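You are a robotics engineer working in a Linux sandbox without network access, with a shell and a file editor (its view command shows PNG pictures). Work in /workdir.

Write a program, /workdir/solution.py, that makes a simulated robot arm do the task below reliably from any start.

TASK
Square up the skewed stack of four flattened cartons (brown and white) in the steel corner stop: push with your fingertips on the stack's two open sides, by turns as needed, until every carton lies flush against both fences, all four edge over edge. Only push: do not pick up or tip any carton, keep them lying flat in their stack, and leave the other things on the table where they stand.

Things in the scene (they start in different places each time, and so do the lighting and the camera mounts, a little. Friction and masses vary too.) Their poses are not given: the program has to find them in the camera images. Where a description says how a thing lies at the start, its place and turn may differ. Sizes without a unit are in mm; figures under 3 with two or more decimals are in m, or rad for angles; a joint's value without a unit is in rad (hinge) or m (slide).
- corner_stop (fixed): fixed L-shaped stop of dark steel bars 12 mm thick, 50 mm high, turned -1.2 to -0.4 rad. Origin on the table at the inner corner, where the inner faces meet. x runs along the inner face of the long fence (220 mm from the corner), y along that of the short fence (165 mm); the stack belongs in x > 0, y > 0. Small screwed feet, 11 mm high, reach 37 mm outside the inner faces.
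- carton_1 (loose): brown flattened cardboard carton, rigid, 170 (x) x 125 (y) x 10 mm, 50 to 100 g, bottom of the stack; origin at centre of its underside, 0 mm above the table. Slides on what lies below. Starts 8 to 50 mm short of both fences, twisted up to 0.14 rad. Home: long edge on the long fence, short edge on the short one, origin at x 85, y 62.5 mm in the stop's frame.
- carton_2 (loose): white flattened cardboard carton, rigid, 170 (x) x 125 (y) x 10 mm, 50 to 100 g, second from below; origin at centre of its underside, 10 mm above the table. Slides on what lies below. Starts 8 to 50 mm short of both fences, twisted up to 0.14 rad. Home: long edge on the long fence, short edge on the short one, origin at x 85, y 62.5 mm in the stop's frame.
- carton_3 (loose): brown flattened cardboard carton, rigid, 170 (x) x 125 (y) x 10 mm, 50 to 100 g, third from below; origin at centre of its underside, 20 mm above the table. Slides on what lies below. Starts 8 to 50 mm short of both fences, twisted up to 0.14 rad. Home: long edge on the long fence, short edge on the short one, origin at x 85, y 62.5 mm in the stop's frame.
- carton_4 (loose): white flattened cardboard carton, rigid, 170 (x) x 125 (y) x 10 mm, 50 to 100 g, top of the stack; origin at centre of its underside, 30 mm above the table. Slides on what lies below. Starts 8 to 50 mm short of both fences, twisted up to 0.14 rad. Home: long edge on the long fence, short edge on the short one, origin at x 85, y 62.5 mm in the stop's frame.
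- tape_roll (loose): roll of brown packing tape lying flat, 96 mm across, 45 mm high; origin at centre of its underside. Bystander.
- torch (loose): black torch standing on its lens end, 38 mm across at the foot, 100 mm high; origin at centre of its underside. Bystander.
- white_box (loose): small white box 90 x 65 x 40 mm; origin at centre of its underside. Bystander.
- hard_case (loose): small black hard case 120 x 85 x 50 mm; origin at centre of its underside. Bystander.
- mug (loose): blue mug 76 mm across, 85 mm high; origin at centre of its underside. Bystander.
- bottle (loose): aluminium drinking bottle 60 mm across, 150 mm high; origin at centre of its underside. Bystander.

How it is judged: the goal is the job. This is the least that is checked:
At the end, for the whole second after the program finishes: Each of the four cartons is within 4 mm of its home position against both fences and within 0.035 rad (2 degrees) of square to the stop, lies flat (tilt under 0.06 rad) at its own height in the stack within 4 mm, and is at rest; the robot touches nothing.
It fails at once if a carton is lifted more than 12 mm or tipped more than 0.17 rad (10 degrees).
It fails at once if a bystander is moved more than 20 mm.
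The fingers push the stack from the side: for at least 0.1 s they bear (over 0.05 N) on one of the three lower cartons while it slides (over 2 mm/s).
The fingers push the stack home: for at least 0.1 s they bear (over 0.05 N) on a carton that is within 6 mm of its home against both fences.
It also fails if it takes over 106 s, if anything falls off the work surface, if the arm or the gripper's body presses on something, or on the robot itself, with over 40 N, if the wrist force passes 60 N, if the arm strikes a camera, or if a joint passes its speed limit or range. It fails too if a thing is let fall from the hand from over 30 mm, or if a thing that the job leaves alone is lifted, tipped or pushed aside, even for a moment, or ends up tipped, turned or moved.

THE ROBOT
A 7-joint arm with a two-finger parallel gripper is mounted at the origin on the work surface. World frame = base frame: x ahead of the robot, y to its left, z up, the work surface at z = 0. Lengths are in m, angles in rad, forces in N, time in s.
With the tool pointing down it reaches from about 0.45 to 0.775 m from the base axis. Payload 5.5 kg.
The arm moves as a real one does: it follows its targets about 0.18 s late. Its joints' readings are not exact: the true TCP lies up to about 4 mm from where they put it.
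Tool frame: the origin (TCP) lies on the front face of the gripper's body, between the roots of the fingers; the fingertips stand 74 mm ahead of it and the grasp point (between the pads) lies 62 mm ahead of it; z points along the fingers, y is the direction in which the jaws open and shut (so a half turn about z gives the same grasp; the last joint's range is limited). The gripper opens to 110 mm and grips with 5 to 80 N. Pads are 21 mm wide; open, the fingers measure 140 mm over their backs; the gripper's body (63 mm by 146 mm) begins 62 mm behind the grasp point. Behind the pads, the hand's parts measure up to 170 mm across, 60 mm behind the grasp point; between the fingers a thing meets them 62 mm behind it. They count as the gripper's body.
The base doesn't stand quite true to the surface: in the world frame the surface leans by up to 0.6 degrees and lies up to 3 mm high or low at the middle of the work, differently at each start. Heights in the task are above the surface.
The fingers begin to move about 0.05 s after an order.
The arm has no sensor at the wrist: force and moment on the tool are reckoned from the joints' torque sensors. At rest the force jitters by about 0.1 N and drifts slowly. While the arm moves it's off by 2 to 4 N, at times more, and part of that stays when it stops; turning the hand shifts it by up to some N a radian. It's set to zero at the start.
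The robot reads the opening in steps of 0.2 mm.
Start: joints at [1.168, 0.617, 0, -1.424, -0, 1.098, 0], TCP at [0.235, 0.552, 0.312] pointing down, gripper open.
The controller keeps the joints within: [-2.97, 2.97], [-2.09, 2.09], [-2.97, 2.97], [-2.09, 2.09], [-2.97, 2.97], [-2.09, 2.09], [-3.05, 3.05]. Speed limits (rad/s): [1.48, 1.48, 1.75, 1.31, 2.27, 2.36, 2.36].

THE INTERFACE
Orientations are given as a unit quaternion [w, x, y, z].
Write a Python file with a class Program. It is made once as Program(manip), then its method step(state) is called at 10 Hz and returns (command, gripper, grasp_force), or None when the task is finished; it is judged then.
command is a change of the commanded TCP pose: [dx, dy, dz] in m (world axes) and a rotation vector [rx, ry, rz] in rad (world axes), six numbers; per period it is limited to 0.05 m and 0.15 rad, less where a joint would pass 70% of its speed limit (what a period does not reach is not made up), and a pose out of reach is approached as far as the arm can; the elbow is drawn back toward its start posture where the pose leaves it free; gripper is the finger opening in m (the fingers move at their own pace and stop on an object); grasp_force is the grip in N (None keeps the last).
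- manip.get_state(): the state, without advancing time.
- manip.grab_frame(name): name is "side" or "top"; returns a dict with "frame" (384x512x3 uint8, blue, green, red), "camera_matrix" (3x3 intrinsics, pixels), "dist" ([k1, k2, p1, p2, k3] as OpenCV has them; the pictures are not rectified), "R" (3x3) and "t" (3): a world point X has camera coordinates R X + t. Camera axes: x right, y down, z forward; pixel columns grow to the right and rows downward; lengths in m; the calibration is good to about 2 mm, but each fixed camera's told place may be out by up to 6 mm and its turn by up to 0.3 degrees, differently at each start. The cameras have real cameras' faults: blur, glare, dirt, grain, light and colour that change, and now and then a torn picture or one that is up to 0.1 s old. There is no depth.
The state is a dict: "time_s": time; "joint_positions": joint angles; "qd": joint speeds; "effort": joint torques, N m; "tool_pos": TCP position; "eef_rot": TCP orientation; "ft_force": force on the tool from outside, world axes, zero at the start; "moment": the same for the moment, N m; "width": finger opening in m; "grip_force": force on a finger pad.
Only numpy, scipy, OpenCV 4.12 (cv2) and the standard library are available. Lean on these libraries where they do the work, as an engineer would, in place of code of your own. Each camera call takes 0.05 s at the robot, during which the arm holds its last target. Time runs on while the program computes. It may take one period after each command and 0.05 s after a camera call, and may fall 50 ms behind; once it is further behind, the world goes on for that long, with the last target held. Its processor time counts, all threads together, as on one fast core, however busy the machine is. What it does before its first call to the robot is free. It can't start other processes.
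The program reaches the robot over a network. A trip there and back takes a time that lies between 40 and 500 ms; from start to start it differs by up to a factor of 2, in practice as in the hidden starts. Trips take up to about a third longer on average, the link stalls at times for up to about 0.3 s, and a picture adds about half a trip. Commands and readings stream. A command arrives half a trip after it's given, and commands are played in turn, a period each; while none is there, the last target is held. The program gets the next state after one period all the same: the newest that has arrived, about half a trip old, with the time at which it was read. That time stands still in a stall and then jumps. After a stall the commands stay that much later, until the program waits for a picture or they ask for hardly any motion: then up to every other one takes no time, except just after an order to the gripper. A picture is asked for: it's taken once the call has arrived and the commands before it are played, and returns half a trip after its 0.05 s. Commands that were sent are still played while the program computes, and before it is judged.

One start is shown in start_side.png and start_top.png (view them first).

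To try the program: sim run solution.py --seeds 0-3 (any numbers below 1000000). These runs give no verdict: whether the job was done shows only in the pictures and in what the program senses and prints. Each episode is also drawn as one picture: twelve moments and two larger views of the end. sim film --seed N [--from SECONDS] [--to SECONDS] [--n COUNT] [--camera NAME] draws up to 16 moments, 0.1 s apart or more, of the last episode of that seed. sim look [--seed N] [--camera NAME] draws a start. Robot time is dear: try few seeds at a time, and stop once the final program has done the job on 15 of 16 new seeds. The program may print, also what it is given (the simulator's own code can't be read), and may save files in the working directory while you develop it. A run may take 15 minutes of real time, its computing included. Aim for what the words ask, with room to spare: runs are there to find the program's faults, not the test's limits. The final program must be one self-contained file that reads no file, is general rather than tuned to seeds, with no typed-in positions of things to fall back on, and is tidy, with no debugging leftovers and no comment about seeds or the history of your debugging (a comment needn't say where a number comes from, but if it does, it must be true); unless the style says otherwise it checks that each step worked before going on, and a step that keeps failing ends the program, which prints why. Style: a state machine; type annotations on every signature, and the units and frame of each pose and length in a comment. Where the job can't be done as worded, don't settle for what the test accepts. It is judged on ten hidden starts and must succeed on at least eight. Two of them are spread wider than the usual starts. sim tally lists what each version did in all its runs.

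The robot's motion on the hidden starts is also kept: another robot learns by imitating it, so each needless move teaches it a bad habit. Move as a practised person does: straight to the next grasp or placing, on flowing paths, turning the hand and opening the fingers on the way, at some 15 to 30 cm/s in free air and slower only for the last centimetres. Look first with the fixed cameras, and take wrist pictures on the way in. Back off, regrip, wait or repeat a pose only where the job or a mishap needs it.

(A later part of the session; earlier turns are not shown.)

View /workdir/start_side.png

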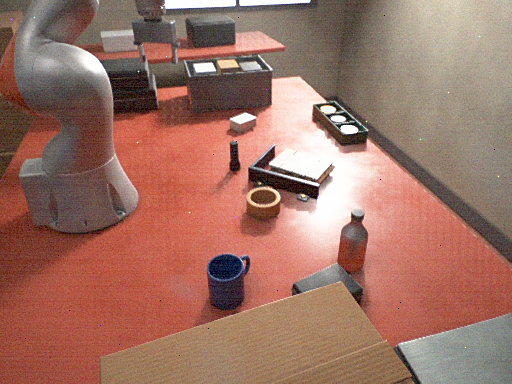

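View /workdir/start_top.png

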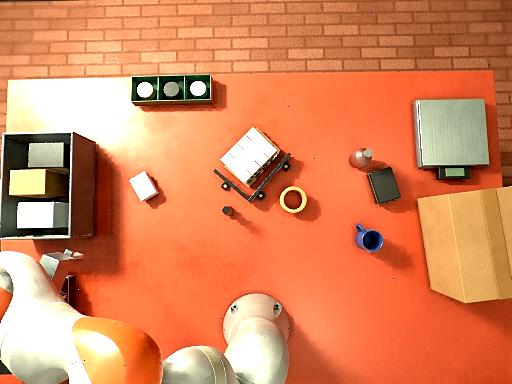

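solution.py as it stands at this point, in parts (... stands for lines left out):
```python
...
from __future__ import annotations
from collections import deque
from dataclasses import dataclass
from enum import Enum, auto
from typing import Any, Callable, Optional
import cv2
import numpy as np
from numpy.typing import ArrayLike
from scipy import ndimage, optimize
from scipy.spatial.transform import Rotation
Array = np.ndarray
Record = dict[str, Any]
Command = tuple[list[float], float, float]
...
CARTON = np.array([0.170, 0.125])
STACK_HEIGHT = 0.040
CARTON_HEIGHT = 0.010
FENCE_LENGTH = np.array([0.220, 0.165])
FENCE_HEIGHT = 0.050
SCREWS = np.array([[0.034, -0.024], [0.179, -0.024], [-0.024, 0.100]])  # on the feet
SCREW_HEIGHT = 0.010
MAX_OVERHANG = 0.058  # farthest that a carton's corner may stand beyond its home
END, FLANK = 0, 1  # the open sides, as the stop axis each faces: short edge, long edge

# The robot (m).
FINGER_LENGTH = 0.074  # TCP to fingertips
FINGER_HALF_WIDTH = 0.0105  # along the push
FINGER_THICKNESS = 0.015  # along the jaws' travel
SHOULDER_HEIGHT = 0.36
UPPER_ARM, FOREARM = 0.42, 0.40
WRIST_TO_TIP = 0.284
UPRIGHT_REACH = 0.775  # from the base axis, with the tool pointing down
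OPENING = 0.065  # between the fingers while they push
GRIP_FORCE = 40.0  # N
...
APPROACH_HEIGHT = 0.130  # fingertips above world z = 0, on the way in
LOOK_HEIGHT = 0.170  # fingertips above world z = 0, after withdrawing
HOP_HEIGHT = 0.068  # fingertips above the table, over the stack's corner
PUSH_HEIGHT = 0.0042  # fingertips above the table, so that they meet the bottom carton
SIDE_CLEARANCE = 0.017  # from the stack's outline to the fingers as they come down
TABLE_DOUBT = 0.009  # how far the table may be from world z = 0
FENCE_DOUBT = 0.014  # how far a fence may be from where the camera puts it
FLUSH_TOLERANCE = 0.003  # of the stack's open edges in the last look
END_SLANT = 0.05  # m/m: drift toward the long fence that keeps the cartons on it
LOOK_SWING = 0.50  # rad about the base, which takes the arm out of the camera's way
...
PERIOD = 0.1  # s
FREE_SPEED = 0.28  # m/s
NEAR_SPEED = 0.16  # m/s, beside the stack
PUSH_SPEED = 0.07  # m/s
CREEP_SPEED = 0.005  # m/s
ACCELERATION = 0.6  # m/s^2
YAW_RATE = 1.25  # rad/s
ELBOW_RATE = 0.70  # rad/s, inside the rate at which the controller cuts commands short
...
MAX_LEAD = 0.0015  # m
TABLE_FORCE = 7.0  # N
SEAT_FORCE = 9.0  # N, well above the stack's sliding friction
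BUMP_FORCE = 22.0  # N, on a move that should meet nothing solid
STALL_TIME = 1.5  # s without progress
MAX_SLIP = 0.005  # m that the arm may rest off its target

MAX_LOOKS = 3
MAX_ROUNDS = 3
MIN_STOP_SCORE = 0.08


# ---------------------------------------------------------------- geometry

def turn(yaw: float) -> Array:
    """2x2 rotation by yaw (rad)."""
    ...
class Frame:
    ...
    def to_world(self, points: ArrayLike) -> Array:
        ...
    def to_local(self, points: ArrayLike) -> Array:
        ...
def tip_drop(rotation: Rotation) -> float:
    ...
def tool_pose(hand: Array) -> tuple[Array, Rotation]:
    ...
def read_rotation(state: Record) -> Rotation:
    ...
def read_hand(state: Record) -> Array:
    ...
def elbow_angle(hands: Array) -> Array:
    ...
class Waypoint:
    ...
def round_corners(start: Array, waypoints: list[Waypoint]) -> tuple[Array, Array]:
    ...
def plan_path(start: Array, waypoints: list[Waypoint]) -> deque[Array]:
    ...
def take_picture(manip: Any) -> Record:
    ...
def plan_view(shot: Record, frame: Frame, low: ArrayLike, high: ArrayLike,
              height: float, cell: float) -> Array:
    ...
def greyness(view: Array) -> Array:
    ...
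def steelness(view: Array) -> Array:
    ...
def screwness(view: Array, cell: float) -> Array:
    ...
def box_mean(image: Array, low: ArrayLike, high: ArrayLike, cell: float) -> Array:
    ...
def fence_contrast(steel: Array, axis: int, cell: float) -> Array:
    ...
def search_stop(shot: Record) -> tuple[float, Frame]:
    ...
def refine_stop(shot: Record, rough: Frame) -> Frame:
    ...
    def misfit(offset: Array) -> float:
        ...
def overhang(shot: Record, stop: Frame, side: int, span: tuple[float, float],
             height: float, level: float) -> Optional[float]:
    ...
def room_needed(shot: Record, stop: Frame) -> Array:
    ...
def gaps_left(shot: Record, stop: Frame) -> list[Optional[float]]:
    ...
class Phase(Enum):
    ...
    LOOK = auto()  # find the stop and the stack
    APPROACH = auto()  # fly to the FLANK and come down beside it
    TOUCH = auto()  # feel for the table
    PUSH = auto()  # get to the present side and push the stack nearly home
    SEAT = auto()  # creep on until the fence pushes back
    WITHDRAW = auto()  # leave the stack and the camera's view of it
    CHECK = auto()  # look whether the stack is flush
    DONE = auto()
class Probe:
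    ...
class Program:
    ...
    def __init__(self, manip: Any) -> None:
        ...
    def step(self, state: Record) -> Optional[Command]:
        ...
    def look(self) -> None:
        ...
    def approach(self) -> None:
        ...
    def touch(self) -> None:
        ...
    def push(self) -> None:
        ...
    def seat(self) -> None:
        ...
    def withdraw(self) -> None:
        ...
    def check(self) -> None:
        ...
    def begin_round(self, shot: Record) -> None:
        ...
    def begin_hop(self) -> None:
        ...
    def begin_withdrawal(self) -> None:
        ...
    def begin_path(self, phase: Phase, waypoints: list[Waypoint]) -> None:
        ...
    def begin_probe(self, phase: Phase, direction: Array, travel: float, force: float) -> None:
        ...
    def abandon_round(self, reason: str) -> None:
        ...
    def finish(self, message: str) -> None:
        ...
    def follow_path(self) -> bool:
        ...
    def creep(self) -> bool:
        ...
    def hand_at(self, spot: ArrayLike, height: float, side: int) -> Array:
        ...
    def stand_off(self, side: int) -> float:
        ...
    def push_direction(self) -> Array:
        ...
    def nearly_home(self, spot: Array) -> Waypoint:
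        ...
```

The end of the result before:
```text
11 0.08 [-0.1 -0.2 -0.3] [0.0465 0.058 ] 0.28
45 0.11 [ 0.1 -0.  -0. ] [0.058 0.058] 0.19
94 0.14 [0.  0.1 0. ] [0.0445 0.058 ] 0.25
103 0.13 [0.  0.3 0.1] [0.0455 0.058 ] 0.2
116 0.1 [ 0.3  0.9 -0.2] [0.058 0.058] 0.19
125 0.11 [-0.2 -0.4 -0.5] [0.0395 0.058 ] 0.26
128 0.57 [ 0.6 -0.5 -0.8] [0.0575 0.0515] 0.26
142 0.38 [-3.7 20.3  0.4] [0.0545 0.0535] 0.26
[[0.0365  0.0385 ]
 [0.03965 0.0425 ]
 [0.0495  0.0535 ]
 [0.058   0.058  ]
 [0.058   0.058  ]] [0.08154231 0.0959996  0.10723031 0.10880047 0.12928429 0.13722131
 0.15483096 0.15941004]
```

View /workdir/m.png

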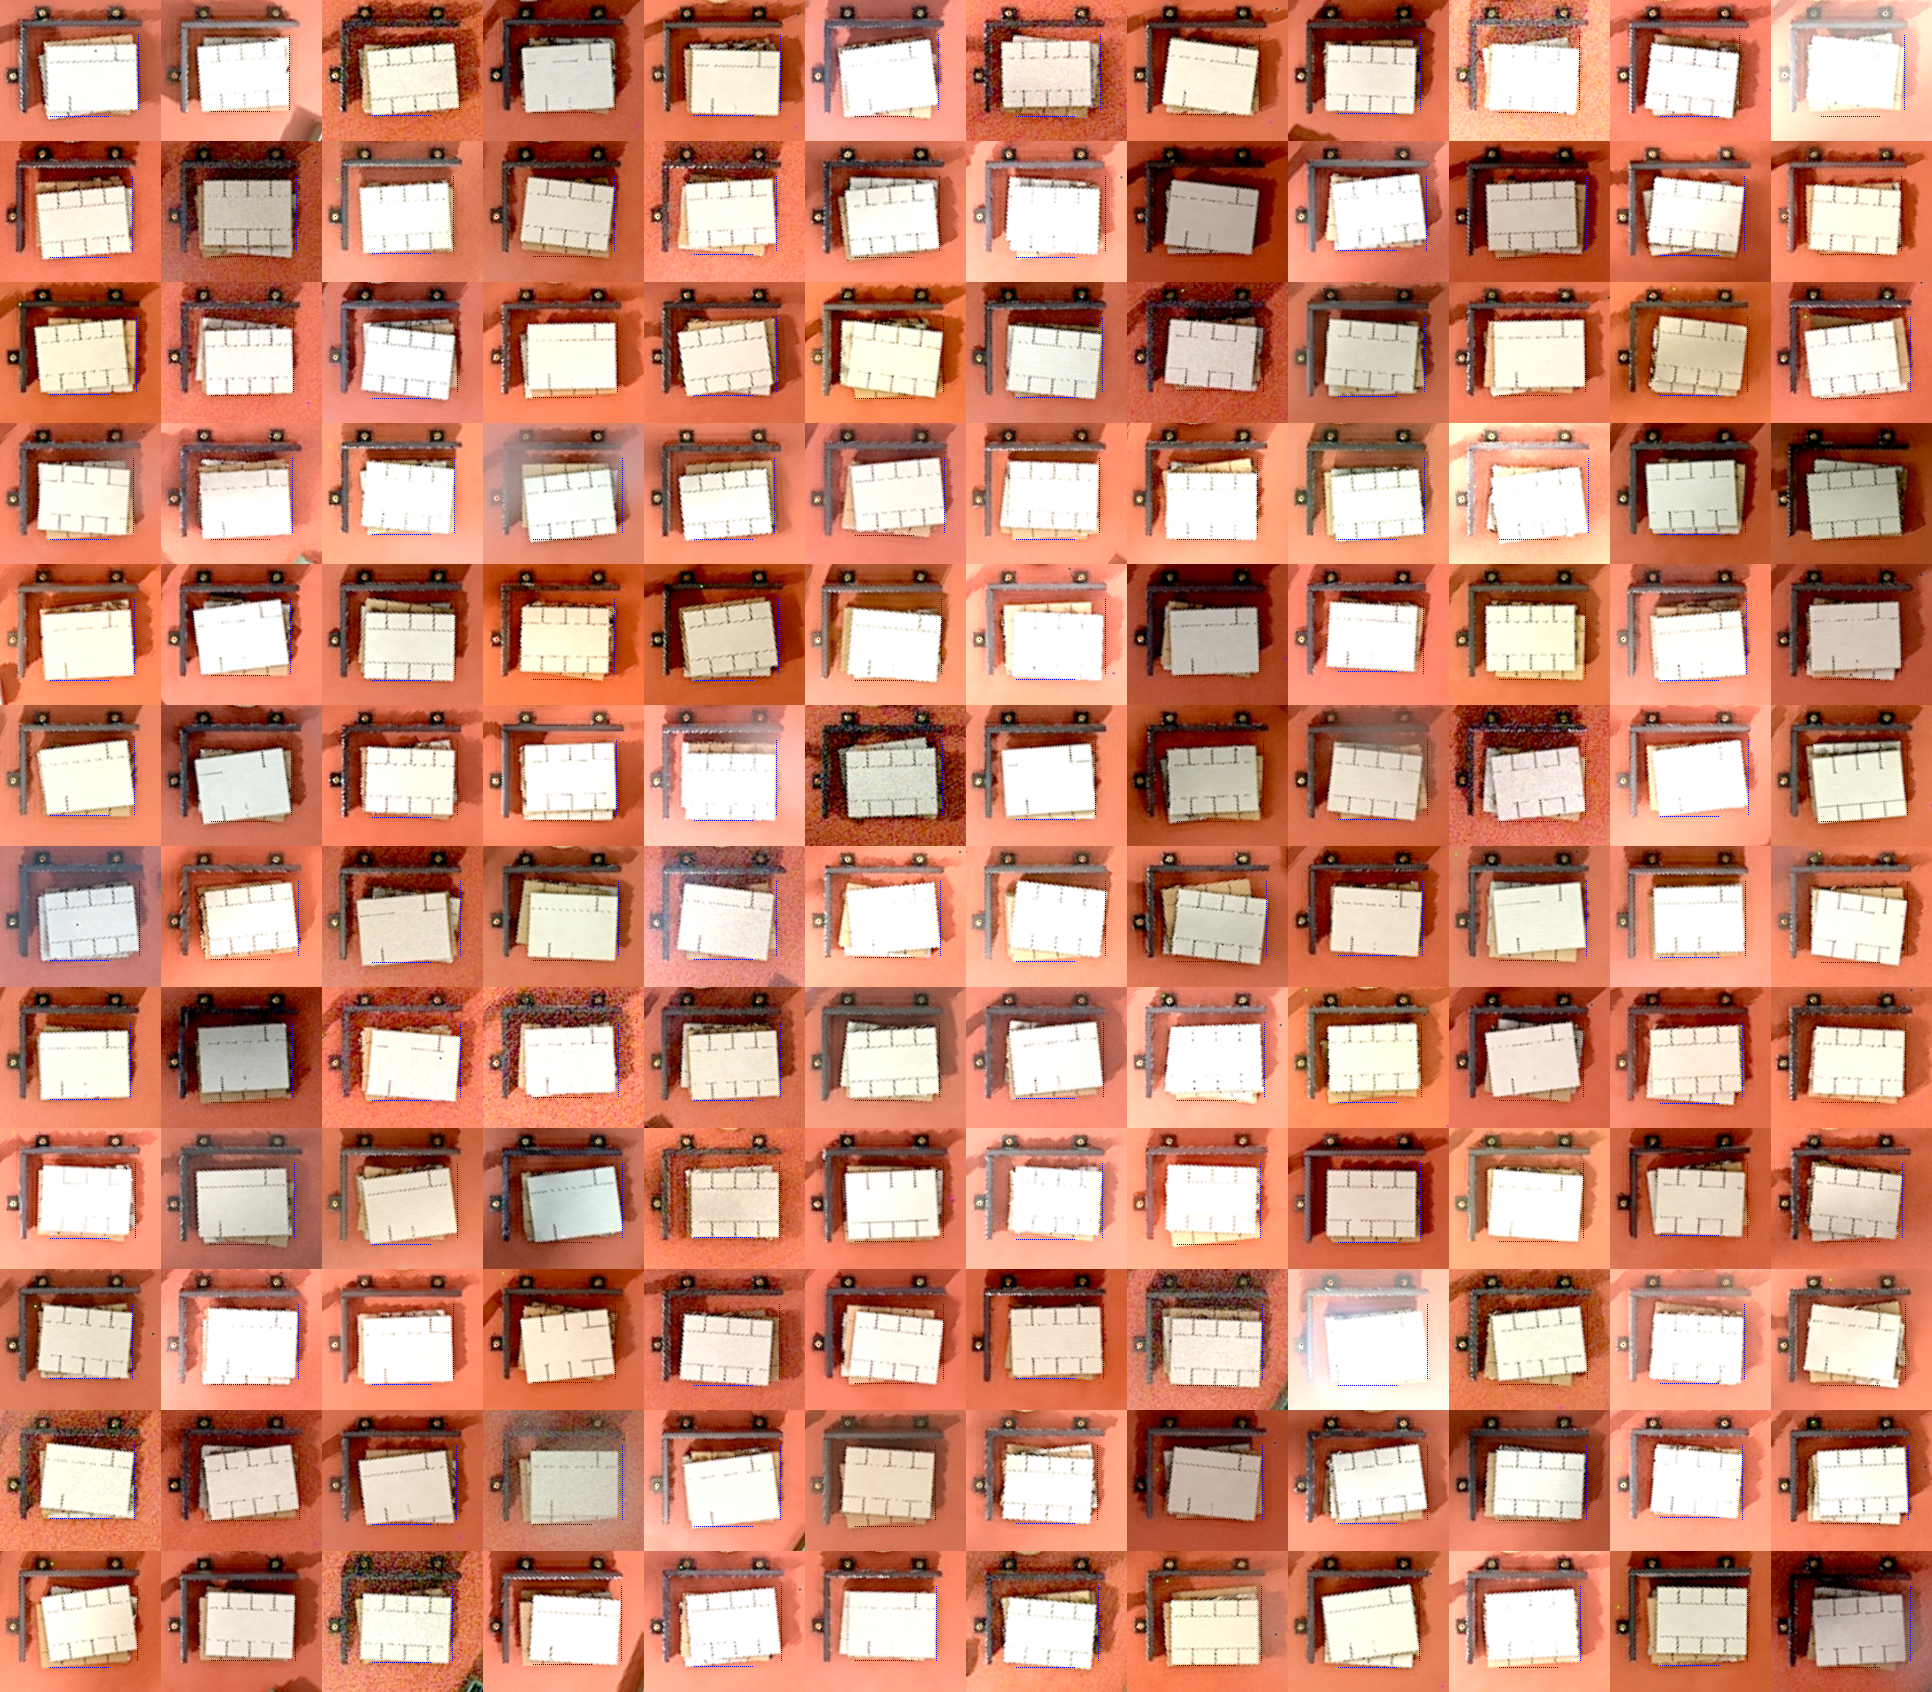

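```bash
cd /workdir; sed -i 's/^MAX_OVERHANG = 0.058/MAX_OVERHANG = 0.053/; s/^MIN_STOP_SCORE = 0.08/MIN_STOP_SCORE = 0.05/' solution.py
mkdir -p logs; cat > tail.py <<'E'

import pickle
_P=Program; _tp=take_picture; SH=[]
def take_picture(m):
    s=_tp(m); SH.append(s); return s
class Program(_P):
    log=[]
    def step(s,st):
        ph=s.phase; side=s.side
        r=_P.step(s,st)
        s.log.append((ph.name,side,s.target.copy(),read_hand(st),st))
        if ph is not s.phase:
            h=read_hand(st)
            if ph is Phase.TOUCH: print('table %.1f'%(s.table*1e3),'r %.3f'%np.hypot(*h[:2]),s.stop,s.room)
            if ph is Phase.SEAT: print('seat',side,'err %.1f'%(1e3*(s.stop.to_local(h[:2])[side]-CARTON[side]-FINGER_HALF_WIDTH)))
            if ph is Phase.CHECK: print('gaps',np.array([np.nan if g is None else g*1e3 for g in gaps_left(SH[-1],s.stop)]))
        if r is None:
            n='logs/%d.pk'%int(abs(SH[0]['t'][0])*1e6); print(n)
            pickle.dump((s.log,SH,s.stop.origin,s.stop.yaw),open(n,'wb'))
        return r
E
cat solution.py tail.py > dev.py; sim run dev.py --seeds 0-1
```

```text
seed 0: ran (29.81 s, 0.2 s of it while the program computed)
  peaks (forces smoothed over 0.04 s; joint_speed as a share of its limit): {'wrist_N': 28.29, 'joint_speed': 0.52}
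  printed:
    table 1.5 r 0.776 Frame(origin=array([ 0.52307984, -0.12136709]), yaw=np.float64(-1.1878473999115853)) [0.053 0.053]
    seat 1 err -3.5
    seat 0 err 4.1
    Done: the stack seated on both fences and it looks flush.
    gaps [1.5 1.5]
    logs/35979.pk
seed 1: ran (27.37 s, 0.14 s of it while the program computed)
  peaks (forces smoothed over 0.04 s; joint_speed as a share of its limit): {'wrist_N': 28.46, 'joint_speed': 0.44}
  printed:
    table -2.4 r 0.726 Frame(origin=array([0.50789861, 0.09434126]), yaw=np.float64(-0.43511199260486855)) [0.0365 0.0475]
    seat 1 err -6.8
    seat 0 err 11.8
    Done: the stack seated on both fences and it looks flush.
    gaps [-0.5  0.5]
    logs/14666.pk
seed 0 drawn, picture: /workdir/pics/film_5_0.png
seed 1 drawn, picture: /workdir/pics/film_5_1.png
2 run
```

View /workdir/pics/film_5_0.png

```bash
cd /workdir; cat > show.py <<'E'
import sys,pickle
from solution import *
np.set_printoptions(linewidth=200,precision=1,suppress=True)
L,SH,o,y=pickle.load(open(sys.argv[1],'rb'));st=Frame(o,y)
for ph,side,t,h,s in L:
    f=s['ft_force']
    print(f"{s['time_s']:.2f}",ph,np.r_[st.to_local(t[:2]),t[2]]*1e3,np.r_[st.to_local(h[:2]),h[2]]*1e3,round(np.degrees(h[3]-y)),np.r_[f[:2]@turn(y),f[2]])
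E
python3 show.py logs/35979.pk
```

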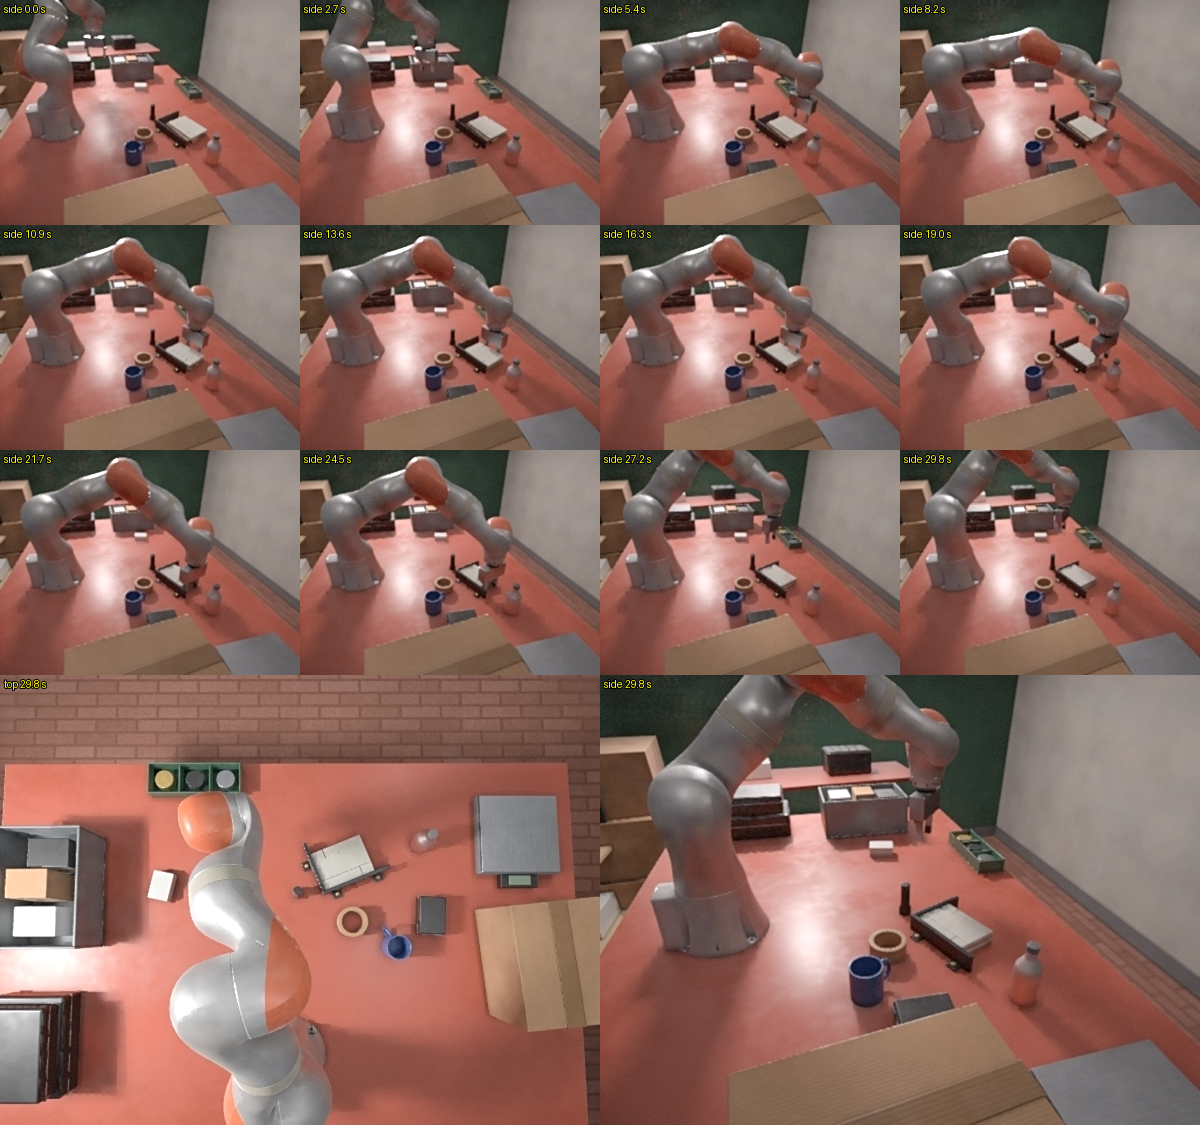

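```text
0.00 LOOK [-724.7  -13.5  236.6] [-732.2  -15.4  237.5] 135 [0. 0. 0.]
1.05 APPROACH [-717.2  -11.5  235.6] [-732.2  -15.4  237.5] 135 [ 0.2 -0.1 -0. ]
1.18 APPROACH [-705.9   -8.6  234.2] [-732.2  -15.4  237.5] 135 [ 0.2 -0.  -0. ]
1.25 APPROACH [-686.4   -3.6  231.7] [-731.6  -15.3  237.4] 135 [-0.5 -0.6  0.4]
1.37 APPROACH [-661.6    2.8  228.6] [-726.7  -14.   236.8] 135 [-2.1 -0.9 -0.3]
1.46 APPROACH [-635.1    9.7  225.3] [-720.4  -12.4  236. ] 134 [-1.4  0.1 -0.4]
1.56 APPROACH [-608.4   16.6  221.9] [-710.3   -9.7  234.7] 134 [-3.3 -1.6 -0.5]
1.67 APPROACH [-581.7   23.5  218.6] [-692.9   -5.   232.5] 133 [-4.4 -0.7 -1.2]
1.74 APPROACH [-555.    30.4  215.2] [-677.1   -0.7  230.5] 132 [-1.7  1.5 -1. ]
1.85 APPROACH [-528.3   37.3  211.9] [-650.8    6.3  227.3] 131 [-0.8  0.  -0.5]
1.94 APPROACH [-501.6   44.1  208.5] [-627.1   12.6  224.3] 129 [-1.7  0.4 -0.4]
2.08 APPROACH [-474.9   51.   205.2] [-591.9   21.7  219.8] 128 [-1.1 -0.9 -0.3]
2.17 APPROACH [-448.2   57.9  201.8] [-565.2   28.6  216.5] 126 [-1.2  0.2 -0.9]
2.26 APPROACH [-421.5   64.8  198.5] [-543.    34.4  213.7] 125 [-1.  -0.5 -0.4]
2.38 APPROACH [-394.9   71.7  195.1] [-511.9   42.4  209.8] 123 [-1.3 -0.7 -0.7]
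2.47 APPROACH [-368.2   78.6  191.7] [-487.5   48.7  206.7] 122 [-0.6  0.9 -0.5]
2.58 APPROACH [-341.5   85.5  188.4] [-458.6   56.1  203.1] 121 [0.3 0.5 0.3]
2.67 APPROACH [-314.8   92.4  185. ] [-432.    63.   199.7] 119 [-1.1  1.1 -0.4]
2.77 APPROACH [-288.1   99.3  181.7] [-407.5   69.3  196.7] 118 [-0.9  1.2 -1.1]
2.88 APPROACH [-261.4  106.2  178.3] [-378.7   76.8  193. ] 116 [-0.2  1.9 -0.9]
2.98 APPROACH [-234.7  113.1  175. ] [-352.    83.7  189.7] 115 [-0.9  1.9 -1.2]
3.06 APPROACH [-208.   120.   171.6] [-329.8   89.4  186.9] 114 [ 0.7  3.4 -1.1]
3.17 APPROACH [-181.3  126.9  168.3] [-300.9   96.9  183.3] 112 [ 0.3  2.5 -1. ]
3.27 APPROACH [-154.7  133.8  164.9] [-272.   104.4  179.7] 111 [-0.3  1.1  0.5]
3.35 APPROACH [-128.   140.7  161.5] [-252.   109.6  177.2] 110 [ 1.5  0.7 -0.3]
3.48 APPROACH [-101.3  147.6  158.2] [-218.6  118.2  173. ] 108 [ 0.5  1.2 -0.2]
3.57 APPROACH [-74.6 154.5 154.8] [-194.2  124.5  169.9] 107 [ 1.2  0.9 -0.2]
3.67 APPROACH [-48.1 161.3 151.5] [-167.5  131.4  166.6] 105 [0.1 1.2 0.3]
3.77 APPROACH [-22.7 167.9 148.3] [-140.8  138.3  163.3] 104 [2.5 1.4 0.2]
3.88 APPROACH [  0.5 173.9 145.4] [-111.8  145.8  159.6] 102 [ 1.  2. -1.]
3.97 APPROACH [ 21.8 179.4 142.7] [-87.3 152.2 156.6] 101 [ 1.3  1.9 -1.4]
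4.08 APPROACH [ 41.5 184.4 140.2] [-58.7 159.6 153. ] 100 [ 2.   2.1 -0.5]
4.17 APPROACH [ 60.1 189.2 137.8] [-35.2 165.6 150. ] 98 [ 1.4  1.9 -1.2]
4.28 APPROACH [ 77.4 193.7 133.8] [ -9.3 172.2 146.8] 97 [ 1.7  2.2 -1. ]
4.37 APPROACH [ 93.6 197.9 126.7] [ 11.1 177.4 144.2] 96 [ 2.6  1.2 -1.2]
4.47 APPROACH [107.7 201.5 115.4] [ 32.7 182.9 141.4] 95 [ 2.3  2.5 -0. ]
4.57 APPROACH [117.3 204.  100.4] [ 49.8 187.3 139.1] 94 [ 2.8  2.6 -0.6]
4.67 APPROACH [122.  205.3  83.2] [ 69.  192.2 135.1] 93 [1.6 2.6 0.4]
4.77 APPROACH [123.  205.5  67. ] [ 84.3 196.2 129.6] 92 [3.1 1.9 0.3]
4.87 APPROACH [123.  205.5  51.1] [ 99.2 199.9 120.3] 91 [4.1 1.5 0.4]
4.97 APPROACH [123.  205.5  35.3] [111.3 202.9 106.1] 91 [ 4.1  1.8 -0.2]
5.08 APPROACH [123.  205.5  20.8] [118.2 204.5  90.6] 90 [5.4 2.  0.9]
5.17 APPROACH [123.  205.5  12. ] [121.4 205.2  74.5] 90 [4.  1.2 1.3]
5.27 APPROACH [123.  205.5   9. ] [122.5 205.5  59.9] 90 [4.4 2.7 0.7]
5.35 TOUCH [123.  205.5   9. ] [122.9 205.6  46.7] 90 [3.3 2.4 1. ]
5.47 TOUCH [123.  205.5   9. ] [123.  205.5  29.6] 90 [ 2.8  2.4 -0.2]
5.57 TOUCH [123.  205.5   9. ] [122.9 205.4  18.6] 90 [ 3.7  2.3 -1.1]
5.67 TOUCH [123.  205.5   9. ] [122.9 205.4  12.2] 90 [ 4.3  2.6 -0.5]
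5.77 TOUCH [123.  205.5   8.6] [123.  205.4  10.1] 90 [ 3.8  2.7 -0. ]
5.88 TOUCH [123.  205.5   8.1] [123.  205.5   9.3] 90 [ 3.6  3.2 -0.1]
5.96 TOUCH [123.  205.5   7.6] [123.  205.5   9.1] 90 [ 4.   3.  -0.1]
6.08 TOUCH [123.  205.5   7.5] [123.  205.5   9. ] 90 [ 3.6  3.1 -0. ]
6.17 TOUCH [123.  205.5   7.2] [123.  205.5   8.7] 90 [ 3.5  3.3 -0.1]
6.26 TOUCH [123.  205.5   6.9] [123.  205.5   8.4] 90 [ 3.9  3.3 -0.6]
6.37 TOUCH [123.  205.5   6.4] [123.  205.5   7.9] 90 [ 3.6  3.6 -0.3]
6.47 TOUCH [123.  205.5   6.1] [123.  205.5   7.6] 90 [3.6 3.3 0.1]
6.58 TOUCH [123.  205.5   5.8] [123.  205.5   7.3] 90 [3.5 3.3 0.1]
6.66 TOUCH [123.  205.5   5.6] [123.  205.5   7.1] 90 [3.2 3.3 0.3]
6.77 TOUCH [123.  205.5   5.2] [123.  205.5   6.7] 90 [ 3.1  3.  -0.1]
6.87 TOUCH [123.  205.5   4.8] [123.  205.5   6.3] 90 [ 2.4  2.8 -0.3]
6.97 TOUCH [123.  205.5   4.5] [123.  205.5   6. ] 90 [2.7 2.5 0.1]
7.08 TOUCH [123.  205.5   4.2] [123.  205.5   5.7] 90 [2.6 2.5 0. ]
7.16 TOUCH [123.  205.5   3.9] [123.  205.5   5.4] 90 [2.6 2.5 0.4]
7.28 TOUCH [123.  205.5   3.5] [123.  205.5   5. ] 90 [ 2.6  3.3 -0.2]
7.38 TOUCH [123.  205.5   3.2] [123.  205.5   4.7] 90 [ 3.1  3.  -0.1]
7.44 TOUCH [123.  205.5   2.9] [123.  205.5   4.4] 90 [ 3.5  2.9 -0.5]
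7.57 TOUCH [123.  205.5   2.6] [123.  205.5   4.1] 90 [ 3.3  3.6 -0.1]
7.67 TOUCH [123.  205.5   2.2] [123.  205.5   3.7] 90 [ 3.1  3.9 -0.3]
7.76 TOUCH [123.  205.5   1.9] [123.  205.5   3.4] 90 [ 3.1  4.3 -0.6]
7.88 TOUCH [123.  205.5   1.5] [123.  205.5   3. ] 90 [ 3.2  4.4 -0.2]
7.96 TOUCH [123.  205.5   1.3] [123.  205.5   2.8] 90 [ 3.4  4.  -0.4]
8.07 TOUCH [123.  205.5   0.9] [123.  205.5   2.4] 90 [ 3.3  4.2 -0. ]
8.17 TOUCH [123.  205.5   0.5] [123.  205.5   2. ] 90 [ 3.2  4.2 -0. ]
8.28 TOUCH [123.  205.5   0.2] [123.  205.5   1.7] 90 [3.3 3.7 0.5]
8.36 TOUCH [123.  205.5   0.1] [123.  205.5   1.6] 90 [2.7 1.4 6.9]
8.47 TOUCH [123.  205.5   2.8] [123.  205.5   1.5] 90 [ 1.2 -1.6 14.9]
8.57 PUSH [123.  204.1   5.6] [123.  205.5   1.5] 90 [-0.1 -4.1 21.5]
8.68 PUSH [123.  198.4   5.7] [123.  205.5   1.4] 90 [-1.1 -6.4 27. ]
8.78 PUSH [123.  191.8   5.7] [123.  205.5   1.5] 90 [ 0.3 -3.1 15.8]
8.86 PUSH [123.  185.1   5.7] [123.  205.4   2. ] 90 [3.4 3.5 0.2]
8.97 PUSH [123.  178.5   5.7] [123.  203.9   4.1] 90 [4.8 3.3 0.2]
9.07 PUSH [123.  171.9   5.7] [123.  200.4   5.1] 90 [ 4.6  2.1 -0.3]
9.18 PUSH [123.  165.3   5.7] [123.1 194.4   5.5] 90 [3.3 4.  0.2]
9.28 PUSH [123.  158.7   5.7] [123.1 188.2   5.6] 90 [3.2 3.4 1.1]
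9.38 PUSH [123.  152.2   5.7] [123.1 181.7   5.7] 90 [ 3.3  5.1 -1.4]
9.45 PUSH [123.  149.5   5.7] [123.1 176.7   5.7] 90 [ 3.3  3.4 -1.2]
9.57 SEAT [123.  149.5   5.7] [123.1 169.1   5.7] 90 [ 3.6  3.5 -0.9]
9.65 SEAT [123.  149.5   5.7] [123.1 163.5   5.7] 90 [ 4.8  3.  -0.5]
9.78 SEAT [123.  149.5   5.7] [123.1 155.8   5.7] 90 [ 4.6  3.4 -1.2]
9.87 SEAT [123.  149.5   5.7] [123.1 152.2   5.7] 90 [ 3.8  4.2 -1.1]
9.97 SEAT [123.  149.    5.7] [123.1 150.4   5.7] 90 [5.  3.6 0.2]
10.07 SEAT [123.  148.5   5.7] [123.  149.9   5.7] 90 [ 4.5  4.  -0.2]
10.17 SEAT [123.  148.2   5.7] [123.  149.7   5.7] 90 [4.1 4.6 0.1]
10.26 SEAT [123.  148.1   5.7] [123.  149.6   5.7] 90 [4.4 4.5 0.1]
10.37 SEAT [123.  147.8   5.7] [123.  149.3   5.7] 90 [4.3 4.4 0.4]
10.47 SEAT [123.  147.3   5.7] [123.  148.8   5.7] 90 [ 3.8  5.1 -0.2]
10.57 SEAT [123.  147.    5.7] [123.  148.5   5.7] 90 [ 3.7  4.7 -0.2]
10.68 SEAT [123.  146.8   5.7] [123.  148.3   5.7] 90 [ 3.9  4.9 -0.1]
10.76 SEAT [123.  146.6   5.7] [123.  148.1   5.7] 90 [3.7 4.7 0.1]
10.85 SEAT [123.  146.2   5.7] [123.  147.7   5.7] 90 [3.4 4.8 0.4]
10.96 SEAT [123.  145.9   5.7] [123.  147.4   5.7] 90 [ 3.3  5.  -0.4]
11.07 SEAT [123.  145.5   5.7] [123.  147.    5.7] 90 [ 3.4  4.9 -0.6]
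11.17 SEAT [123.  145.3   5.7] [123.  146.8   5.7] 90 [ 3.6  4.4 -1.1]
11.28 SEAT [123.  145.    5.7] [123.  146.5   5.7] 90 [ 3.5  3.8 -1.4]
11.38 SEAT [123.  144.6   5.7] [123.  146.1   5.7] 90 [ 3.5  3.8 -1.4]
11.46 SEAT [123.  144.4   5.7] [123.  145.9   5.7] 90 [ 3.6  4.2 -1.6]
11.57 SEAT [123.  144.1   5.7] [123.  145.6   5.7] 90 [ 3.5  5.1 -1.9]
11.65 SEAT [123.  143.9   5.7] [123.  145.4   5.7] 90 [ 3.5  5.1 -1.7]
11.76 SEAT [123.  143.5   5.7] [123.  145.    5.7] 90 [ 4.1  5.3 -1.6]
11.87 SEAT [123.  143.2   5.7] [123.  144.7   5.7] 90 [ 4.1  5.6 -2.2]
11.97 SEAT [123.  142.9   5.7] [123.  144.4   5.7] 90 [ 4.6  6.3 -2.2]
12.07 SEAT [123.  142.6   5.7] [123.  144.1   5.7] 90 [ 4.5  6.2 -2.3]
12.17 SEAT [123.  142.4   5.7] [123.1 143.9   5.7] 90 [ 4.6  6.1 -2.3]
12.28 SEAT [123.  142.    5.7] [123.1 143.5   5.7] 90 [ 4.   5.9 -2.2]
12.38 SEAT [123.  141.7   5.7] [123.1 143.2   5.7] 90 [ 3.8  5.8 -1.5]
12.46 SEAT [123.  141.5   5.7] [123.1 143.    5.7] 90 [ 3.9  6.4 -2.1]
12.56 SEAT [123.  141.3   5.7] [123.  142.8   5.7] 90 [ 3.8  7.2 -1.9]
12.68 SEAT [123.  141.    5.7] [123.  142.5   5.8] 90 [ 3.6  7.7 -2. ]
12.78 SEAT [123.  140.7   5.7] [123.  142.2   5.8] 90 [ 3.2  8.2 -1.9]
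12.84 SEAT [123.  140.5   5.7] [123.  142.    5.8] 90 [ 3.5  8.3 -1.6]
12.97 SEAT [123.  140.2   5.7] [123.  141.7   5.8] 90 [ 4.1  8.  -1.3]
13.07 SEAT [123.  139.9   5.7] [123.  141.4   5.8] 90 [ 4.2  8.4 -1.2]
13.17 SEAT [123.  139.7   5.7] [123.  141.2   5.8] 90 [ 3.8  8.  -1.2]
13.28 SEAT [123.  139.4   5.7] [123.  140.9   5.8] 90 [ 4.5  7.7 -1.5]
13.38 SEAT [123.  139.1   5.7] [123.  140.6   5.8] 90 [ 4.1  7.3 -1.3]
13.46 SEAT [123.  138.9   5.7] [123.  140.4   5.8] 90 [ 3.5  6.7 -1.3]
13.56 SEAT [123.  138.6   5.7] [123.  140.1   5.8] 90 [ 3.4  6.7 -1.2]
13.68 SEAT [123.  138.3   5.7] [123.  139.8   5.8] 90 [ 4.   6.7 -1.4]
13.78 SEAT [123.  138.1   5.7] [123.  139.6   5.8] 90 [ 4.1  7.1 -1.5]
13.87 SEAT [123.  137.9   5.7] [123.  139.4   5.8] 90 [ 3.8  7.  -1.2]
13.96 SEAT [123.  137.6   5.7] [123.  139.1   5.8] 90 [ 3.3  6.4 -1. ]
14.07 SEAT [123.  137.3   5.7] [123.  138.8   5.8] 90 [ 3.2  6.8 -1.3]
14.17 SEAT [123.  137.    5.7] [123.  138.5   5.8] 90 [ 3.2  6.8 -1. ]
14.27 SEAT [123.  136.8   5.7] [123.  138.3   5.8] 90 [ 3.2  6.4 -1. ]
14.36 SEAT [123.  136.6   5.7] [123.  138.    5.8] 90 [ 3.3  6.6 -1.2]
14.47 SEAT [123.  136.2   5.7] [123.  137.7   5.8] 90 [ 3.9  6.6 -1.2]
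14.57 SEAT [123.  135.9   5.7] [123.  137.4   5.7] 90 [ 3.9  6.2 -1.1]
14.68 SEAT [123.  135.7   5.7] [123.  137.2   5.7] 90 [ 3.8  6.6 -1.7]
14.78 SEAT [123.  135.4   5.7] [123.  136.9   5.8] 90 [ 3.8  6.7 -1.8]
14.88 SEAT [123.  135.1   5.7] [123.  136.6   5.7] 90 [ 4.2  6.6 -1.6]
14.96 SEAT [123.  134.9   5.7] [123.  136.4   5.7] 90 [ 3.9  6.7 -1.7]
15.07 SEAT [123.  134.6   5.7] [123.  136.1   5.8] 90 [ 4.1  6.4 -1.5]
15.18 SEAT [123.  134.3   5.7] [123.  135.8   5.8] 90 [ 4.1  6.  -1.3]
15.26 SEAT [123.  134.1   5.7] [123.  135.6   5.7] 90 [ 4.3  6.1 -1.2]
15.36 SEAT [123.  133.8   5.7] [123.  135.3   5.7] 90 [ 4.4  6.2 -1.4]
15.47 SEAT [123.  133.5   5.7] [123.  135.    5.7] 90 [ 4.4  5.8 -1.7]
15.57 SEAT [123.  133.3   5.7] [123.  134.8   5.7] 90 [ 4.8  5.9 -1.7]
15.68 SEAT [123.  133.    5.7] [123.  134.5   5.8] 90 [ 4.7  6.7 -1.9]
15.78 SEAT [123.  132.7   5.7] [123.  134.2   5.7] 90 [ 4.4  7.  -2.1]
15.88 SEAT [123.  132.4   5.7] [123.  133.9   5.7] 90 [ 3.9  6.5 -1.7]
15.96 SEAT [123.  132.2   5.7] [123.  133.7   5.7] 90 [ 3.6  6.8 -1.9]
16.07 SEAT [123.  131.9   5.7] [123.  133.4   5.7] 90 [ 3.6  6.9 -1.9]
16.18 SEAT [123.  131.6   5.7] [123.  133.1   5.7] 90 [ 3.5  6.8 -2. ]
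16.27 SEAT [123.  131.3   5.7] [123.  132.8   5.7] 90 [ 3.5  6.8 -1.5]
16.38 SEAT [123.  131.1   5.7] [123.  132.6   5.7] 90 [ 3.4  6.1 -1.4]
16.40 SEAT [123.  131.    5.7] [123.  132.5   5.7] 90 [ 3.5  6.  -1.6]
16.57 SEAT [123.  130.6   5.7] [123.  132.1   5.8] 90 [ 4.   9.2 -2.2]
16.67 SEAT [123.  130.6   5.7] [123.  132.1   5.8] 90 [ 4.  11.  -2.4]
16.77 SEAT [123.  133.5   5.7] [123.1 132.    5.9] 90 [ 4.3 13.  -2.6]
16.88 PUSH [123.2 140.1   6.7] [123.1 131.9   5.9] 90 [ 4.8 14.7 -2.5]
16.97 PUSH [124.1 142.8  12.4] [123.1 131.9   6. ] 90 [ 5.5 16.3 -2.8]
17.07 PUSH [126.  144.3  24. ] [123.1 132.    6. ] 90 [ 4.5 12.2 -2. ]
17.18 PUSH [128.4 146.2  39.5] [123.1 133.1   5.9] 90 [ 3.5  1.6 -1.3]
17.26 PUSH [132.1 147.   54.2] [123.2 136.4   6.5] 90 [ 4.2  1.7 -2.3]
17.38 PUSH [138.6 144.5  63.6] [123.8 140.6  10.9] 90 [ 4.4  1.9 -2.6]
17.45 PUSH [147.9 138.9  68.5] [124.8 142.5  16.9] 90 [ 4.7  0.2 -3.4]
17.56 PUSH [157.6 132.   69.5] [127.  144.7  29.9] 90 [ 3.   1.6 -3.7]
17.67 PUSH [167.1 125.   69.5] [130.4 146.1  44.8] 89 [ 2.9  2.  -0.6]
17.77 PUSH [176.6 118.   69.5] [136.2 145.   56.9] 86 [ 2.2  3.5 -0.8]
17.85 PUSH [186.2 111.1  69.5] [141.7 142.3  62.7] 83 [ 2.7  4.  -1. ]
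17.94 PUSH [195.7 104.1  69.5] [149.7 137.4  66.7] 77 [4.6 4.1 0.5]
18.07 PUSH [205.2  97.1  69.5] [162.  128.7  68.8] 68 [ 4.6  3.5 -0.7]
18.17 PUSH [214.8  90.1  69.5] [170.7 122.4  69.2] 62 [ 6.6  3.3 -1.7]
18.27 PUSH [224.3  83.1  69.5] [181.  114.9  69.4] 54 [ 7.8  4.1 -1. ]
18.36 PUSH [233.8  76.1  69.5] [188.9 109.1  69.4] 48 [7.8 1.6 0.2]
18.38 PUSH [243.1  69.2  67.4] [190.5 107.9  69.4] 47 [7.1 2.8 0.4]
18.57 PUSH [249.5  64.3  61.2] [209.6  93.9  69.5] 33 [9.6 1.8 0.3]
18.64 PUSH [252.3  61.9  50.1] [216.   89.3  69.5] 28 [ 9.1  0.8 -0.3]
18.75 PUSH [251.9  61.6  34.5] [226.3  81.7  69.4] 20 [10.3 -0.1 -0.7]
18.86 PUSH [251.1  61.6  19.5] [236.4  74.3  68.2] 13 [11.8 -0.6  0.7]
18.97 PUSH [250.3  61.6   9.9] [244.7  68.1  63.7] 7 [11.9 -1.8  1.2]
19.07 PUSH [246.1  61.4   6. ] [249.6  64.2  54.4] 3 [12.6 -2.7  1.3]
19.17 PUSH [239.1  61.1   5.7] [251.2  62.7  42.9] 1 [10.5 -2.7  0.8]
19.27 PUSH [232.1  60.7   5.7] [251.2  61.9  27.9] 0 [12.  -2.1 -1.1]
19.37 PUSH [225.2  60.4   5.7] [250.4  61.6  17.5] 0 [13.  -4.2 -2.3]
19.47 PUSH [218.2  60.    5.7] [247.6  61.4  10.3] 0 [12.5 -1.7 -0.3]
19.55 PUSH [211.3  59.7   5.7] [243.6  61.2   7.5] 0 [12.  -1.2  0. ]
19.68 PUSH [204.3  59.3   5.7] [235.8  60.9   6.1] 0 [11.9 -3.1  0.5]
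19.74 PUSH [197.5  59.    5.7] [231.3  60.7   5.9] 0 [14.2 -1.8 -0.2]
19.88 PUSH [194.5  58.8   5.7] [222.3  60.3   5.8] 0 [13.2 -2.  -0.9]
19.98 SEAT [194.5  58.8   5.7] [215.3  60.    5.8] 0 [13.9 -1.7  0.5]
20.07 SEAT [194.5  58.8   5.7] [208.3  59.7   5.8] 0 [12.6 -0.1 -0.4]
20.17 SEAT [194.5  58.8   5.7] [202.3  59.4   5.7] 0 [13.3 -1.4 -0.1]
20.27 SEAT [194.5  58.8   5.7] [197.7  59.1   5.8] 0 [13.6 -1.8 -1.5]
20.37 SEAT [194.2  58.8   5.7] [195.7  59.    5.8] 0 [14.9 -2.4 -0.2]
20.48 SEAT [193.7  58.8   5.7] [194.9  59.    5.8] 0 [15.2 -0.7 -0.6]
20.57 SEAT [193.3  58.8   5.7] [194.7  59.    5.8] 0 [15.3 -0.5 -0.7]
20.68 SEAT [193.1  58.8   5.7] [194.6  59.    5.8] 0 [15.3 -0.5 -0.8]
20.77 SEAT [193.   58.8   5.7] [194.4  58.9   5.8] 0 [15.1 -0.4 -0.5]
20.88 SEAT [192.6  58.7   5.7] [194.1  58.9   5.8] 0 [15.1 -0.8 -0.5]
20.97 SEAT [192.2  58.7   5.7] [193.7  58.9   5.8] 0 [14.6 -1.  -0.9]
21.07 SEAT [191.9  58.7   5.7] [193.4  58.9   5.8] 0 [14.5 -1.  -0.6]
21.18 SEAT [191.7  58.7   5.7] [193.2  58.9   5.7] 0 [14.4 -1.3 -0.5]
21.27 SEAT [191.4  58.7   5.7] [192.9  58.8   5.8] 0 [14.1 -1.1 -0.2]
21.36 SEAT [191.1  58.7   5.7] [192.6  58.8   5.8] 0 [13.8 -1.2  0.3]
21.48 SEAT [190.7  58.7   5.7] [192.2  58.8   5.8] 0 [13.3 -1.  -0.4]
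21.57 SEAT [190.5  58.6   5.7] [191.9  58.8   5.7] 0 [13.5 -0.7 -1. ]
21.66 SEAT [190.2  58.6   5.7] [191.7  58.8   5.7] 0 [13.3 -0.7 -1.3]
21.77 SEAT [189.9  58.6   5.7] [191.3  58.8   5.8] 0 [13.2 -0.3 -1.1]
21.87 SEAT [189.6  58.6   5.7] [191.   58.8   5.7] 0 [13.3 -0.5 -0.6]
21.96 SEAT [189.3  58.6   5.7] [190.8  58.7   5.7] 0 [13.1 -0.6 -0.8]
22.06 SEAT [189.   58.6   5.7] [190.5  58.7   5.7] 0 [13.5 -0.7 -0.6]
22.15 SEAT [188.7  58.6   5.7] [190.2  58.7   5.7] 0 [13.5 -0.6 -1. ]
22.15 SEAT [188.7  58.6   5.7] [190.2  58.7   5.7] 0 [13.5 -0.6 -1. ]
22.34 SEAT [188.2  58.5   5.7] [189.7  58.7   5.7] 0 [13.6 -0.4 -1.2]
22.47 SEAT [187.9  58.5   5.7] [189.3  58.7   5.7] 0 [13.3 -0.3 -1.1]
22.57 SEAT [187.7  58.5   5.7] [189.1  58.7   5.8] 0 [13.7 -0.2 -1. ]
22.67 SEAT [187.5  58.5   5.7] [189.   58.7   5.7] 0 [13.9 -0.5 -1.4]
22.77 SEAT [187.3  58.5   5.7] [188.8  58.7   5.7] 0 [14.  -0.  -1.4]
22.87 SEAT [187.   58.5   5.7] [188.5  58.7   5.7] 0 [13.3  0.1 -1.1]
22.97 SEAT [186.7  58.4   5.7] [188.2  58.6   5.8] 0 [14.1 -0.2 -1. ]
23.07 SEAT [186.4  58.4   5.7] [187.9  58.6   5.8] 0 [14.7 -0.4 -0.6]
23.15 SEAT [186.2  58.4   5.7] [187.7  58.6   5.8] 0 [14.5 -0.5 -0.9]
23.26 SEAT [186.   58.4   5.7] [187.5  58.6   5.8] 0 [14.  -0.7 -0.7]
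23.37 SEAT [185.7  58.4   5.7] [187.2  58.6   5.8] 0 [14.1 -0.6 -0.8]
23.46 SEAT [185.5  58.4   5.7] [187.   58.6   5.8] 0 [13.9 -0.7 -0.5]
23.57 SEAT [185.2  58.4   5.7] [186.6  58.6   5.8] 0 [14.4 -0.7 -0.7]
23.67 SEAT [185.   58.4   5.7] [186.5  58.6   5.8] 0 [14.7 -0.9 -0.8]
23.77 SEAT [184.7  58.4   5.7] [186.2  58.6   5.8] 0 [14.8 -1.  -0.8]
23.84 SEAT [184.6  58.3   5.7] [186.1  58.5   5.8] 0 [14.8 -0.9 -1.1]
23.96 SEAT [184.2  58.3   5.7] [185.7  58.5   5.8] 0 [14.5 -0.6 -1.5]
24.05 SEAT [184.   58.3   5.7] [185.5  58.5   5.8] 0 [14.8 -0.5 -2. ]
24.06 SEAT [184.   58.3   5.7] [185.5  58.5   5.8] 0 [14.9 -0.6 -2. ]
24.06 SEAT [184.   58.3   5.7] [185.5  58.5   5.8] 0 [14.9 -0.6 -2. ]
24.36 SEAT [183.5  58.3   5.7] [184.8  58.5   5.8] 0 [16.  -0.2 -1.3]
24.46 SEAT [183.2  58.3   5.7] [184.7  58.5   5.8] 0 [18.1 -0.5 -2.1]
24.50 SEAT [183.2  58.3   5.7] [184.7  58.4   5.8] 0 [18.7 -0.3 -2.4]
24.68 SEAT [183.1  58.3   5.7] [184.6  58.4   5.8] 0 [20.4  0.3 -2.6]
24.74 SEAT [183.1  58.3   5.7] [184.6  58.4   5.8] 0 [20.7  0.  -2.6]
24.88 SEAT [186.1  58.3   6.3] [184.6  58.4   5.9] 0 [23.9  0.2 -2.7]
24.97 WITHDRAW [192.5  58.4   8.5] [184.5  58.4   5.9] 0 [26.1  0.5 -2.6]
25.07 WITHDRAW [194.6  58.4  14.7] [184.5  58.4   6. ] 0 [27.3  0.8 -2.7]
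25.17 WITHDRAW [194.6  58.4  26.6] [184.5  58.4   6. ] 0 [27.8  0.9 -2.9]
25.26 WITHDRAW [194.6  58.4  44.5] [184.5  58.4   6. ] 0 [26.   0.4 -2.9]
25.37 WITHDRAW [194.3  58.5  68.3] [185.   58.3   6.1] 0 [11.8 -2.3 -1.2]
25.46 WITHDRAW [190.3  59.8  91.4] [188.1  58.4   7.2] 0 [11.6 -2.5 -1.9]
25.57 WITHDRAW [182.   62.6 108.9] [192.1  58.3  11.7] 0 [12.4 -2.4 -2.8]
25.68 WITHDRAW [169.7  66.6 122. ] [193.7  58.3  20.2] 0 [12.  -2.4 -2.3]
25.77 WITHDRAW [152.5  72.3 131.3] [194.2  58.4  34.1] 0 [11.6 -3.3 -2.3]
25.78 WITHDRAW [129.3  79.9 136.5] [194.3  58.4  35.5] 0 [11.6 -2.8 -1.8]
25.94 WITHDRAW [103.   88.5 139.2] [193.2  59.1  67.9] 0 [13.6 -2.2 -0.5]
26.06 WITHDRAW [ 76.6  97.2 141.8] [187.8  61.   91.9] 0 [13.5 -3.4 -0.4]
26.15 WITHDRAW [ 50.3 105.9 144.5] [179.8  63.7 107.3] 1 [13.6 -3.9 -0.8]
26.27 WITHDRAW [ 24.  114.5 147.1] [164.4  68.8 122.2] 2 [13.6 -3.2 -1.4]
26.38 WITHDRAW [ -2.4 123.2 149.8] [143.9  75.7 131.2] 4 [14.  -3.4  0.8]
26.45 WITHDRAW [-28.7 131.8 152.4] [126.6  81.4 135.2] 5 [13.3 -1.8 -0.9]
26.57 WITHDRAW [-55.1 140.5 155.1] [ 95.2  91.9 139.6] 7 [12.6 -2.4  0.2]
26.67 WITHDRAW [-81.4 149.2 157.7] [ 71.3  99.7 142.3] 9 [11.8 -1.4 -0.9]
26.77 WITHDRAW [-107.8  157.8  160.3] [ 42.9 109.1 145.3] 11 [12.9 -1.8  0.2]
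26.88 WITHDRAW [-134.1  166.5  163. ] [ 16.6 117.7 147.9] 13 [12.4 -1.7 -0.7]
26.92 WITHDRAW [-158.9  174.6  165.5] [  5.6 121.3 149. ] 14 [12.4 -1.6 -1.5]
26.92 WITHDRAW [-178.7  181.1  167.5] [  5.6 121.3 149. ] 14 [12.4 -1.6 -1.5]
27.17 WITHDRAW [-192.4  185.6  168.8] [-60.2 142.9 155.6] 18 [10.1 -0.2 -0.4]
27.27 WITHDRAW [-199.1  187.8  169.5] [-87.8 151.9 158.4] 20 [11.  -0.  -1.2]
27.35 WITHDRAW [-203.9  189.4  170. ] [-104.8  157.5  160.1] 21 [12.4 -1.  -0.4]
27.45 CHECK [-203.9  189.4  170. ] [-128.8  165.4  162.5] 23 [11.1  0.1 -0.6]
```

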